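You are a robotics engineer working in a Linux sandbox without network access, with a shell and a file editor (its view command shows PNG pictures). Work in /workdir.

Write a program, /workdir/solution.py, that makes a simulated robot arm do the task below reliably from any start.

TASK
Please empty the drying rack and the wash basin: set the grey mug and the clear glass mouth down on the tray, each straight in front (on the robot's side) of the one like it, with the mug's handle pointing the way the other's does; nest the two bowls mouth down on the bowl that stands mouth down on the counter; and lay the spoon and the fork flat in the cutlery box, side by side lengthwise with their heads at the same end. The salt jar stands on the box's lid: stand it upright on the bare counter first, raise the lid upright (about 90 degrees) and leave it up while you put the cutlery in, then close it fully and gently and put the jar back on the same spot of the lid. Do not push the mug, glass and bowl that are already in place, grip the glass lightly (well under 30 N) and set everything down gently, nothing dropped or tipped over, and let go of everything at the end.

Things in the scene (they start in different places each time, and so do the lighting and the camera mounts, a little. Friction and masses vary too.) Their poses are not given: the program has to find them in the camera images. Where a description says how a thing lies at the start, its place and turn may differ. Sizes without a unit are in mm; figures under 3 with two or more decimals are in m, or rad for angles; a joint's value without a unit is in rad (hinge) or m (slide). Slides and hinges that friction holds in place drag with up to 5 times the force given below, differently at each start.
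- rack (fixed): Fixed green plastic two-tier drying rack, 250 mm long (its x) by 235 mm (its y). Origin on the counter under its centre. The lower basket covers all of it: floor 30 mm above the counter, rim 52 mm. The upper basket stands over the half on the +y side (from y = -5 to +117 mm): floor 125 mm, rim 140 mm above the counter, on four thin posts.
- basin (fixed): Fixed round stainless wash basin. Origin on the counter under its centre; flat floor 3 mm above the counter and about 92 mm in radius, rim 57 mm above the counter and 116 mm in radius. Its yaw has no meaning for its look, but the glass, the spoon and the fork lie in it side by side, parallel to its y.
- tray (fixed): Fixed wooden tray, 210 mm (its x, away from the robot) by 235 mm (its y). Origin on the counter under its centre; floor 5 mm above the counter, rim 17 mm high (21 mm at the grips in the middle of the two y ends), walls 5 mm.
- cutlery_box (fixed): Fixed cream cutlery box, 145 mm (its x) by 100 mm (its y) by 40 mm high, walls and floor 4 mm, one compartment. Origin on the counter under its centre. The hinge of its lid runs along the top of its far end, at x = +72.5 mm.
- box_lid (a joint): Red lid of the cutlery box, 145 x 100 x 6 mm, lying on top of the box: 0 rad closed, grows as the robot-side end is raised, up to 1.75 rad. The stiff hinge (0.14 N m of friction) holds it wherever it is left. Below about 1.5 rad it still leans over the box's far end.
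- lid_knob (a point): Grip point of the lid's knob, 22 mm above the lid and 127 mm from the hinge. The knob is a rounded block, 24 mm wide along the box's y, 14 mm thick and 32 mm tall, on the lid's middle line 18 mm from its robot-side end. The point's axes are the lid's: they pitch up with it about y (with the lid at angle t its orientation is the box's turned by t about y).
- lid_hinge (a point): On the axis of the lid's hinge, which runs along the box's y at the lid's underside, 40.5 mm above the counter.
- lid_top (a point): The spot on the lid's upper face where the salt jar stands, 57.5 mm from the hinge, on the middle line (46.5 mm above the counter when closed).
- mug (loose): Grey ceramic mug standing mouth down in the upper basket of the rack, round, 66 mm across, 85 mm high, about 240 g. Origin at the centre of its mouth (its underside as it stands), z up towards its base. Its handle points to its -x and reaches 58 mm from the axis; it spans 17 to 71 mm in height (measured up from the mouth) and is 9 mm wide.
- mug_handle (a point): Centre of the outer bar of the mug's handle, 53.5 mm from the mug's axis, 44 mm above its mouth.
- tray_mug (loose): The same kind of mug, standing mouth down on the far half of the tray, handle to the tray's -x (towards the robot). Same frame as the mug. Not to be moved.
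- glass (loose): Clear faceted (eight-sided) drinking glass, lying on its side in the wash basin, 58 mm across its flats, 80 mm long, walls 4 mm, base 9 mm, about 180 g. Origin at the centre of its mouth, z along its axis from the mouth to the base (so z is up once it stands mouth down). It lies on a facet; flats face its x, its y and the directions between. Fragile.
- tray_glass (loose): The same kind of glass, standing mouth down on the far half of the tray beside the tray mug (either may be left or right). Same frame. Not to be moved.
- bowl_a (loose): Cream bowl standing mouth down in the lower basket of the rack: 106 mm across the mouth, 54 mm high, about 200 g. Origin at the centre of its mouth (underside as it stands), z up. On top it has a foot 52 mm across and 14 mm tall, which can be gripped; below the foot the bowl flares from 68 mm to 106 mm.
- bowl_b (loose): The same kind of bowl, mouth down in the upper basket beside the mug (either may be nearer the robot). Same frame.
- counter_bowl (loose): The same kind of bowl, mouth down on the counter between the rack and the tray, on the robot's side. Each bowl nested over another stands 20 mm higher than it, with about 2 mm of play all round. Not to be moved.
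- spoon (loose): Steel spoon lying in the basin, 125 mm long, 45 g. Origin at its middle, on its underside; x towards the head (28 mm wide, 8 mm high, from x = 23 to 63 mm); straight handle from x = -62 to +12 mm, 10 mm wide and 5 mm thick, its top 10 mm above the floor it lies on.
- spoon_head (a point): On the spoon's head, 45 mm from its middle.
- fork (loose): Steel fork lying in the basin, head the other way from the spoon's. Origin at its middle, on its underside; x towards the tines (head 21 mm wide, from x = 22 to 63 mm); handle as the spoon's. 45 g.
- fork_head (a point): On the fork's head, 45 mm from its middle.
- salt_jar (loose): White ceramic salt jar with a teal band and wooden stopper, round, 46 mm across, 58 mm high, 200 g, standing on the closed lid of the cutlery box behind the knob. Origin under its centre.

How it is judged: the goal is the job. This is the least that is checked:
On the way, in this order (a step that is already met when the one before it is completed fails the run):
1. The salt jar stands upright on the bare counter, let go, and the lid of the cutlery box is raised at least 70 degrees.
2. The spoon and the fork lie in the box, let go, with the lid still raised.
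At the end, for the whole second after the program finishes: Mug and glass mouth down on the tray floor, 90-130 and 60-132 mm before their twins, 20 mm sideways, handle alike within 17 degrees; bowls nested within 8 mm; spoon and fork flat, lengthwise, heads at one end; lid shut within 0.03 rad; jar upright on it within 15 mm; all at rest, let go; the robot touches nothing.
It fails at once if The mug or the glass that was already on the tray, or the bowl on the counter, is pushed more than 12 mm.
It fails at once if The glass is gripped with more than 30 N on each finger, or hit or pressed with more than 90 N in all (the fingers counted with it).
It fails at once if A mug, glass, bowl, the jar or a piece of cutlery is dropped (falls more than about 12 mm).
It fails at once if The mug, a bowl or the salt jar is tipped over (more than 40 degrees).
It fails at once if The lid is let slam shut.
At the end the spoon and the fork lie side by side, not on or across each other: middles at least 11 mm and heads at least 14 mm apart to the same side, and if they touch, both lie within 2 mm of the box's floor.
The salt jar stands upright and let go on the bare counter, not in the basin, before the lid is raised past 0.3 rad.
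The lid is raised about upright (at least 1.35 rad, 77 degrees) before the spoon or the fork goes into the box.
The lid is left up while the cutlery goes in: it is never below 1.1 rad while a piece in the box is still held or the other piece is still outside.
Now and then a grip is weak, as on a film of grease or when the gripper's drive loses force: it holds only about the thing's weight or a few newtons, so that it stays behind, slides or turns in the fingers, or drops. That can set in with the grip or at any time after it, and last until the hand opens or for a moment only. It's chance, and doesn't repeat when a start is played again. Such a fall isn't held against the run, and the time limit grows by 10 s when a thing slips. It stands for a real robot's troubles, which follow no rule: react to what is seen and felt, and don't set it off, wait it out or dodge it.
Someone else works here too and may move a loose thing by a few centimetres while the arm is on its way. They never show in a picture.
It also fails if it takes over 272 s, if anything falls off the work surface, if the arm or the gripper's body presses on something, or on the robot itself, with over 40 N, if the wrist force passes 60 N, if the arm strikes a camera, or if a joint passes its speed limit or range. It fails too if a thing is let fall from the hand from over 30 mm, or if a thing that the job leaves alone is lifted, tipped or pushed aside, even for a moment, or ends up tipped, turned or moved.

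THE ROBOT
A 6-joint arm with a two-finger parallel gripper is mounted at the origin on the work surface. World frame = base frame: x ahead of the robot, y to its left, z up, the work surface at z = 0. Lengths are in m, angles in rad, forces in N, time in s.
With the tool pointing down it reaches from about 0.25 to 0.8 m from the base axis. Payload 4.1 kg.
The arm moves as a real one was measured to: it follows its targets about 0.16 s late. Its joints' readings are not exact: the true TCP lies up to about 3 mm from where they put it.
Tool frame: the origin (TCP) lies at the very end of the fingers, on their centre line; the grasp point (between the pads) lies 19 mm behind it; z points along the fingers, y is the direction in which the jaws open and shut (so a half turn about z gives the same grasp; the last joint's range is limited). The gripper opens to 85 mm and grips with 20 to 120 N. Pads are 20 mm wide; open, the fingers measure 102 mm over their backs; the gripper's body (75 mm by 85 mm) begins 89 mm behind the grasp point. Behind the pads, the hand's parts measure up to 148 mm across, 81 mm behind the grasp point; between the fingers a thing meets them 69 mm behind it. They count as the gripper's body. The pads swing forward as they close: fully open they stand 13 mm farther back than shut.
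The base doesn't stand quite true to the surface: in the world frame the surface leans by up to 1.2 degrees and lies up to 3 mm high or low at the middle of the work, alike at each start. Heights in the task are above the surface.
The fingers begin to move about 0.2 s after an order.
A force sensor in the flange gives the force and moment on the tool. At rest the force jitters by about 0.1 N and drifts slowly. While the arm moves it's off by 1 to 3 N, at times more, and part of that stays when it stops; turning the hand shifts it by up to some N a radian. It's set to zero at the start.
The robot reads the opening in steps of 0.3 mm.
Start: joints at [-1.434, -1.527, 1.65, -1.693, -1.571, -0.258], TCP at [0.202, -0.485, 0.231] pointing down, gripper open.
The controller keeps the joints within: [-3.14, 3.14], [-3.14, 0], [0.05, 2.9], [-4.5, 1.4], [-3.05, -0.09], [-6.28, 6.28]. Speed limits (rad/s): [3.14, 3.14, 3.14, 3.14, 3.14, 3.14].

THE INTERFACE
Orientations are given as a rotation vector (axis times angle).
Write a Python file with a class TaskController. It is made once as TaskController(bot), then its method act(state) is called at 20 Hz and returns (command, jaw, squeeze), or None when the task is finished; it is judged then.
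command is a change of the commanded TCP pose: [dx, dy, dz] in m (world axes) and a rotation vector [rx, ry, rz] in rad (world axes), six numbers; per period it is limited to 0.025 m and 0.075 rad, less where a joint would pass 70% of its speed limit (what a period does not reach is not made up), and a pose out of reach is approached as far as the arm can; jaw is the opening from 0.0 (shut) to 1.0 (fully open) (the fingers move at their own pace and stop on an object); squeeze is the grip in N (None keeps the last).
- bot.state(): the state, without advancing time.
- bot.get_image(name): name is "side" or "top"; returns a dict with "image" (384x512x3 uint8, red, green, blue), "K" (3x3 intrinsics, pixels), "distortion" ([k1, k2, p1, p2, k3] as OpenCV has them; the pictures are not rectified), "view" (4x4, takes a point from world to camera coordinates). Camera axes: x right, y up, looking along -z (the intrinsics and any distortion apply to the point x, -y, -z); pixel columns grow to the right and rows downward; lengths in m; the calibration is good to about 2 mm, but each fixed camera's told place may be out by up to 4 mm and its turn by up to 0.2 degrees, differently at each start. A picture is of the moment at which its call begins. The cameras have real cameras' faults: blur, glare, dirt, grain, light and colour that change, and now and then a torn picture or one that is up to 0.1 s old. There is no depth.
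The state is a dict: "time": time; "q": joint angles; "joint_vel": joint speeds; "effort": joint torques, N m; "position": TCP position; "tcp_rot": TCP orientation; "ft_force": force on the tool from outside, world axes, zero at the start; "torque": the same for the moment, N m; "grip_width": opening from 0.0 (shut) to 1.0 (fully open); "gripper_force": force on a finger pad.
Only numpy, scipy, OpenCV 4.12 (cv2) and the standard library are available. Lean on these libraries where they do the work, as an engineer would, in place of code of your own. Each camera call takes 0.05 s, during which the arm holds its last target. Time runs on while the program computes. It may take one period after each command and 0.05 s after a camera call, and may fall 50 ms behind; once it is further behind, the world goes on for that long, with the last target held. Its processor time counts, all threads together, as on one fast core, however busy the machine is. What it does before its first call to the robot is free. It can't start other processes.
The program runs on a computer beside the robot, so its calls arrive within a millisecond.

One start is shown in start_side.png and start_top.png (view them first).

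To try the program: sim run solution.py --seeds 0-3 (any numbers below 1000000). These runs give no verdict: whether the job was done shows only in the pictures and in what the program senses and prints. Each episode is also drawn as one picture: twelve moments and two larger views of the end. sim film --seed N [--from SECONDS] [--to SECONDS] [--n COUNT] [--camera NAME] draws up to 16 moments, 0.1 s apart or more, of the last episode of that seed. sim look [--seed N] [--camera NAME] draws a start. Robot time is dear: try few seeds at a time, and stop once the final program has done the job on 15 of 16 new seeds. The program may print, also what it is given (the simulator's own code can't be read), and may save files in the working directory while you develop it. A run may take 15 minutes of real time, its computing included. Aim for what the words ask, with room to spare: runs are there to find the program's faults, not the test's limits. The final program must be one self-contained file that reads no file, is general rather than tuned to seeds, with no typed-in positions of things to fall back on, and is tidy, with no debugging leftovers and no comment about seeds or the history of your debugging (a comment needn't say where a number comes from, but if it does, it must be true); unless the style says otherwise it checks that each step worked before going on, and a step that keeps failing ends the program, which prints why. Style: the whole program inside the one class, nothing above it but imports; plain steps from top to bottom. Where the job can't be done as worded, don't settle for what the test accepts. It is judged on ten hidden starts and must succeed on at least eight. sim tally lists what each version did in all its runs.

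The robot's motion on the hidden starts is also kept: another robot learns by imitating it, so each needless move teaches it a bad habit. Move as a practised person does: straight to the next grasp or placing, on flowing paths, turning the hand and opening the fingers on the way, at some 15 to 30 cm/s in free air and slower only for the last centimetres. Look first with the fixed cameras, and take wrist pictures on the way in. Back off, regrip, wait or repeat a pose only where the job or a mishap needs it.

View /workdir/start_side.png

View /workdir/start_top.png

```bash
cd /workdir; ls -la; sim --help; sim run --help; sim look --help; sim film --help; nproc; python3 -c "import cv2,scipy,numpy;print(cv2.__version__,scipy.__version__,numpy.__version__)"; pip list 2>/dev/null
```

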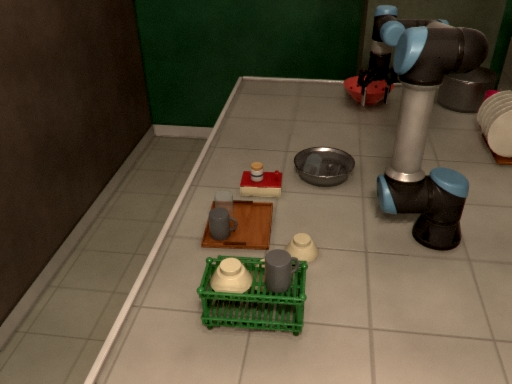

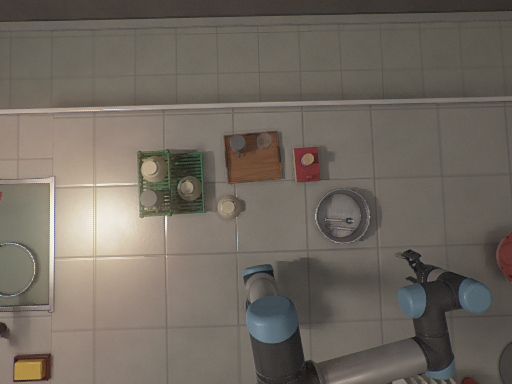

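```text
total 532
drwxr-xr-x  3 agent agent   4096 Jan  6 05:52 .
drwxr-xr-x 23 root  root    4096 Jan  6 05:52 ..
drwxr-xr-x  2 agent agent   4096 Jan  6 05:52 pics
-rw-r--r--  1 agent agent 264859 Jan  1  1970 start_side.png
-rw-r--r--  1 agent agent 265702 Jan  1  1970 start_top.png
usage: sim [-h] {run,look,film,tally} ...

positional arguments:
  {run,look,film,tally}

options:
  -h, --help            show this help message and exit
usage: sim run [-h] [--seeds SEEDS] [--film] program

positional arguments:
  program

options:
  -h, --help     show this help message and exit
  --seeds SEEDS
  --film
usage: sim look [-h] [--seed SEED] [--camera CAMERA]

options:
  -h, --help       show this help message and exit
  --seed SEED
  --camera CAMERA
usage: sim film [-h] [--seed SEED] [--from START] [--to STOP] [--n N]
                [--camera CAMERA]

options:
  -h, --help       show this help message and exit
  --seed SEED
  --from START
  --to STOP
  --n N
  --camera CAMERA
4
4.12.0 1.16.1 2.3.5
```

```bash
cd /workdir; ls -la pics; mkdir -p data; cat > cap.py <<'E'
import numpy as np, pickle, os, time
class TaskController:
    def __init__(s,bot):
        s.bot=bot
    def act(s,st):
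        d={'st':st,'side':[],'top':[]}
        for i in range(6):
            for c in('side','top'):
                d[c].append(s.bot.get_image(c))
        n='data/c_%d.pkl'%time.time_ns()
        pickle.dump(d,open(n,'wb'))
        print(n)
        print(st)
        for c in('side','top'):
            print({k:v for k,v in d[c][0].items() if k!='image'})
        return None
E
time sim run cap.py --seeds 0-1; ls pics data; sim tally
```

```text
total 8
drwxr-xr-x 2 agent agent 4096 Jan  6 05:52 .
drwxr-xr-x 3 agent agent 4096 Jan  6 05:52 ..
seed 0: ran (1.9 s)
  peaks (forces smoothed over 0.04 s; joint_speed as a share of its limit): {'wrist_N': 0.02, 'joint_speed': 0.0}
  printed:
    data/c_1799215571922587918.pkl
    {'time': 0.0, 'q': array([-1.434132, -1.52712 ,  1.649652, -1.693188, -1.5708  , -0.25818 ]), 'joint_vel': array([ 7.80829787e-04, -5.79300710e-04, -2.50841787e-03, -3.29934089e-04,
           -2.18748745e-03, -1.03815654e-05]), 'effort': array([ 5.27955536e-01, -2.48419036e+01, -2.29585134e+01, -2.56543121e+00,
            1.37529712e-02,  1.58899401e-02]), 'position': array([ 0.20190101, -0.4845856 ,  0.23114223]), 'tcp_rot': array([-2.61392405e+00,  1.74251559e+00,  1.50427352e-04]), 'ft_force': array([0., 0., 0.]), 'torque': array([-6.69246109e-05, -9.41650656e-04,  5.69614275e-04]), 'gripper_force': 0.0, 'grip_width': 1.001592505854801}
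    {'K': array([[482.77333333,   0.        , 269.9       ],
           [  0.        , 482.77333333, 203.55333333],
           [  0.        ,   0.        ,   1.        ]]), 'distortion': array([-0.0103,  0.    ,  0.    ,  0.    ,  0.    ]), 'view': array([[-0.99304518, -0.11270406,  0.03404513,  0.51611638],
           [ 0.0901292 , -0.54167996,  0.83573893, -0.13666323],
           [-0.07574961,  0.83299497,  0.54807059, -1.56618061],
           [ 0.        ,  0.        ,  0.        ,  1.        ]])}
    {'K': array([[293.384,   0.   , 256.524],
           [  0.   , 293.432, 185.292],
           [  0.   ,   0.   ,   1.   ]]), 'distortion': array([-3.283e-02,  3.659e-02, -2.300e-04,  3.000e-05, -1.260e-02]), 'view': array([[-0.00584786, -0.99995724,  0.00716337,  0.01569756],
           [ 0.99861766, -0.00546553,  0.05227706, -0.52584066],
           [-0.05223567,  0.00745917,  0.99860693, -1.23135353],
           [ 0.        ,  0.        ,  0.        ,  1.        ]])}
seed 1: ran (1.9 s)
  peaks (forces smoothed over 0.04 s; joint_speed as a share of its limit): {'wrist_N': 0.02, 'joint_speed': 0.0}
  printed:
    data/c_1799215572419347389.pkl
    {'time': 0.0, 'q': array([-1.434096, -1.527084,  1.649604, -1.693224, -1.570788, -0.258084]), 'joint_vel': array([-0.00052404,  0.00034054, -0.00223011,  0.00037686,  0.00144356,
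            0.00163607]), 'effort': array([  0.53658661, -24.89409565, -22.93881433,  -2.55952041,
             0.05773499,   0.0370337 ]), 'position': array([ 0.2019263 , -0.48460821,  0.23115102]), 'tcp_rot': array([-2.61389506e+00,  1.74260953e+00,  8.63456437e-05]), 'ft_force': array([0., 0., 0.]), 'torque': array([0.01091427, 0.00727576, 0.00411262]), 'gripper_force': 0.0, 'grip_width': 1.001592505854801}
    {'K': array([[482.77333333,   0.        , 269.9       ],
           [  0.        , 482.77333333, 203.55333333],
           [  0.        ,   0.        ,   1.        ]]), 'distortion': array([-0.0103,  0.    ,  0.    ,  0.    ,  0.    ]), 'view': array([[-9.96196293e-01, -8.71331408e-02, -8.72916631e-04,
             5.18839933e-01],
           [ 4.74872354e-02, -5.51268160e-01,  8.32975617e-01,
            -1.08041272e-01],
           [-7.30609928e-02,  8.29765769e-01,  5.53309009e-01,
            -1.58805913e+00],
           [ 0.00000000e+00,  0.00000000e+00,  0.00000000e+00,
             1.00000000e+00]])}
    {'K': array([[293.384,   0.   , 256.524],
           [  0.   , 293.432, 185.292],
           [  0.   ,   0.   ,   1.   ]]), 'distortion': array([-3.283e-02,  3.659e-02, -2.300e-04,  3.000e-05, -1.260e-02]), 'view': array([[-0.02018385, -0.99978784,  0.00410982,  0.03567433],
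           [ 0.99787536, -0.01989021,  0.0620415 , -0.52408401],
           [-0.06194659,  0.00535333,  0.99806511, -1.24993206],
           [ 0.        ,  0.        ,  0.        ,  1.        ]])}
2 run
data:
c_1799215571922587918.pkl
c_1799215572419347389.pkl

pics:
version 1, cap.py: 2 runs, on seeds 0-1; peak wrist force 0 N, highest fall 0 mm, largest shift of a thing to be left alone 0 mm
The program as it stands hasn't run.

real	0m14.460s
user	0m0.048s
sys	0m0.016s
```

```bash
cd /workdir; sed -i '/print(st)/,/print({k/d' cap.py; sim run cap.py --seeds 2-15 | grep -c ran; i=0; for f in $(ls data/c_*.pkl | sort); do mv $f data/s$i.pkl; i=$((i+1)); done; ls data pics . 
cat > v.py <<'E'
import pickle,numpy as np,cv2,sys
def load(s): return pickle.load(open(f'data/s{s}.pkl','rb'))
def avg(d,c): return np.median([x['image'] for x in d[c]],0)
def save(n,im): cv2.imwrite(n,np.clip(im,0,255).astype(np.uint8)[...,::-1] if im.ndim==3 else np.clip(im,0,255).astype(np.uint8))
def proj(c,P):
    P=np.asarray(P,float); sh=P.shape[:-1]
    p=(P.reshape(-1,3)@c['view'][:3,:3].T+c['view'][:3,3])*[1,-1,-1]
    return cv2.projectPoints(p,np.zeros(3),np.zeros(3),c['K'],c['distortion'])[0].reshape(*sh,2)
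if __name__=='__main__':
  for s in range(16):
    d=load(s)
    t=avg(d,'top')[100:280,110:400]; sd=avg(d,'side')[125:360,160:390]
    save(f'pics/t{s}.png',cv2.resize(t,None,fx=5,fy=5,interpolation=cv2.INTER_CUBIC))
    save(f'pics/s{s}.png',cv2.resize(sd,None,fx=5,fy=5,interpolation=cv2.INTER_CUBIC))
  for c in('top','side'):
    ims=[avg(load(s),c) for s in range(16)]
    save(f'pics/all_{c}.png',np.vstack([np.hstack(ims[i*4:i*4+4]) for i in range(4)]))
E
python3 v.py
```

View /workdir/pics/all_top.png

View /workdir/pics/all_side.png

View /workdir/pics/t0.png

View /workdir/pics/s0.png

```text
14
.:
cap.py
data
pics
start_side.png
start_top.png

data:
s0.pkl
s1.pkl
s10.pkl
s11.pkl
s12.pkl
s13.pkl
s14.pkl
s15.pkl
s2.pkl
s3.pkl
s4.pkl
s5.pkl
s6.pkl
s7.pkl
s8.pkl
s9.pkl

pics:
```

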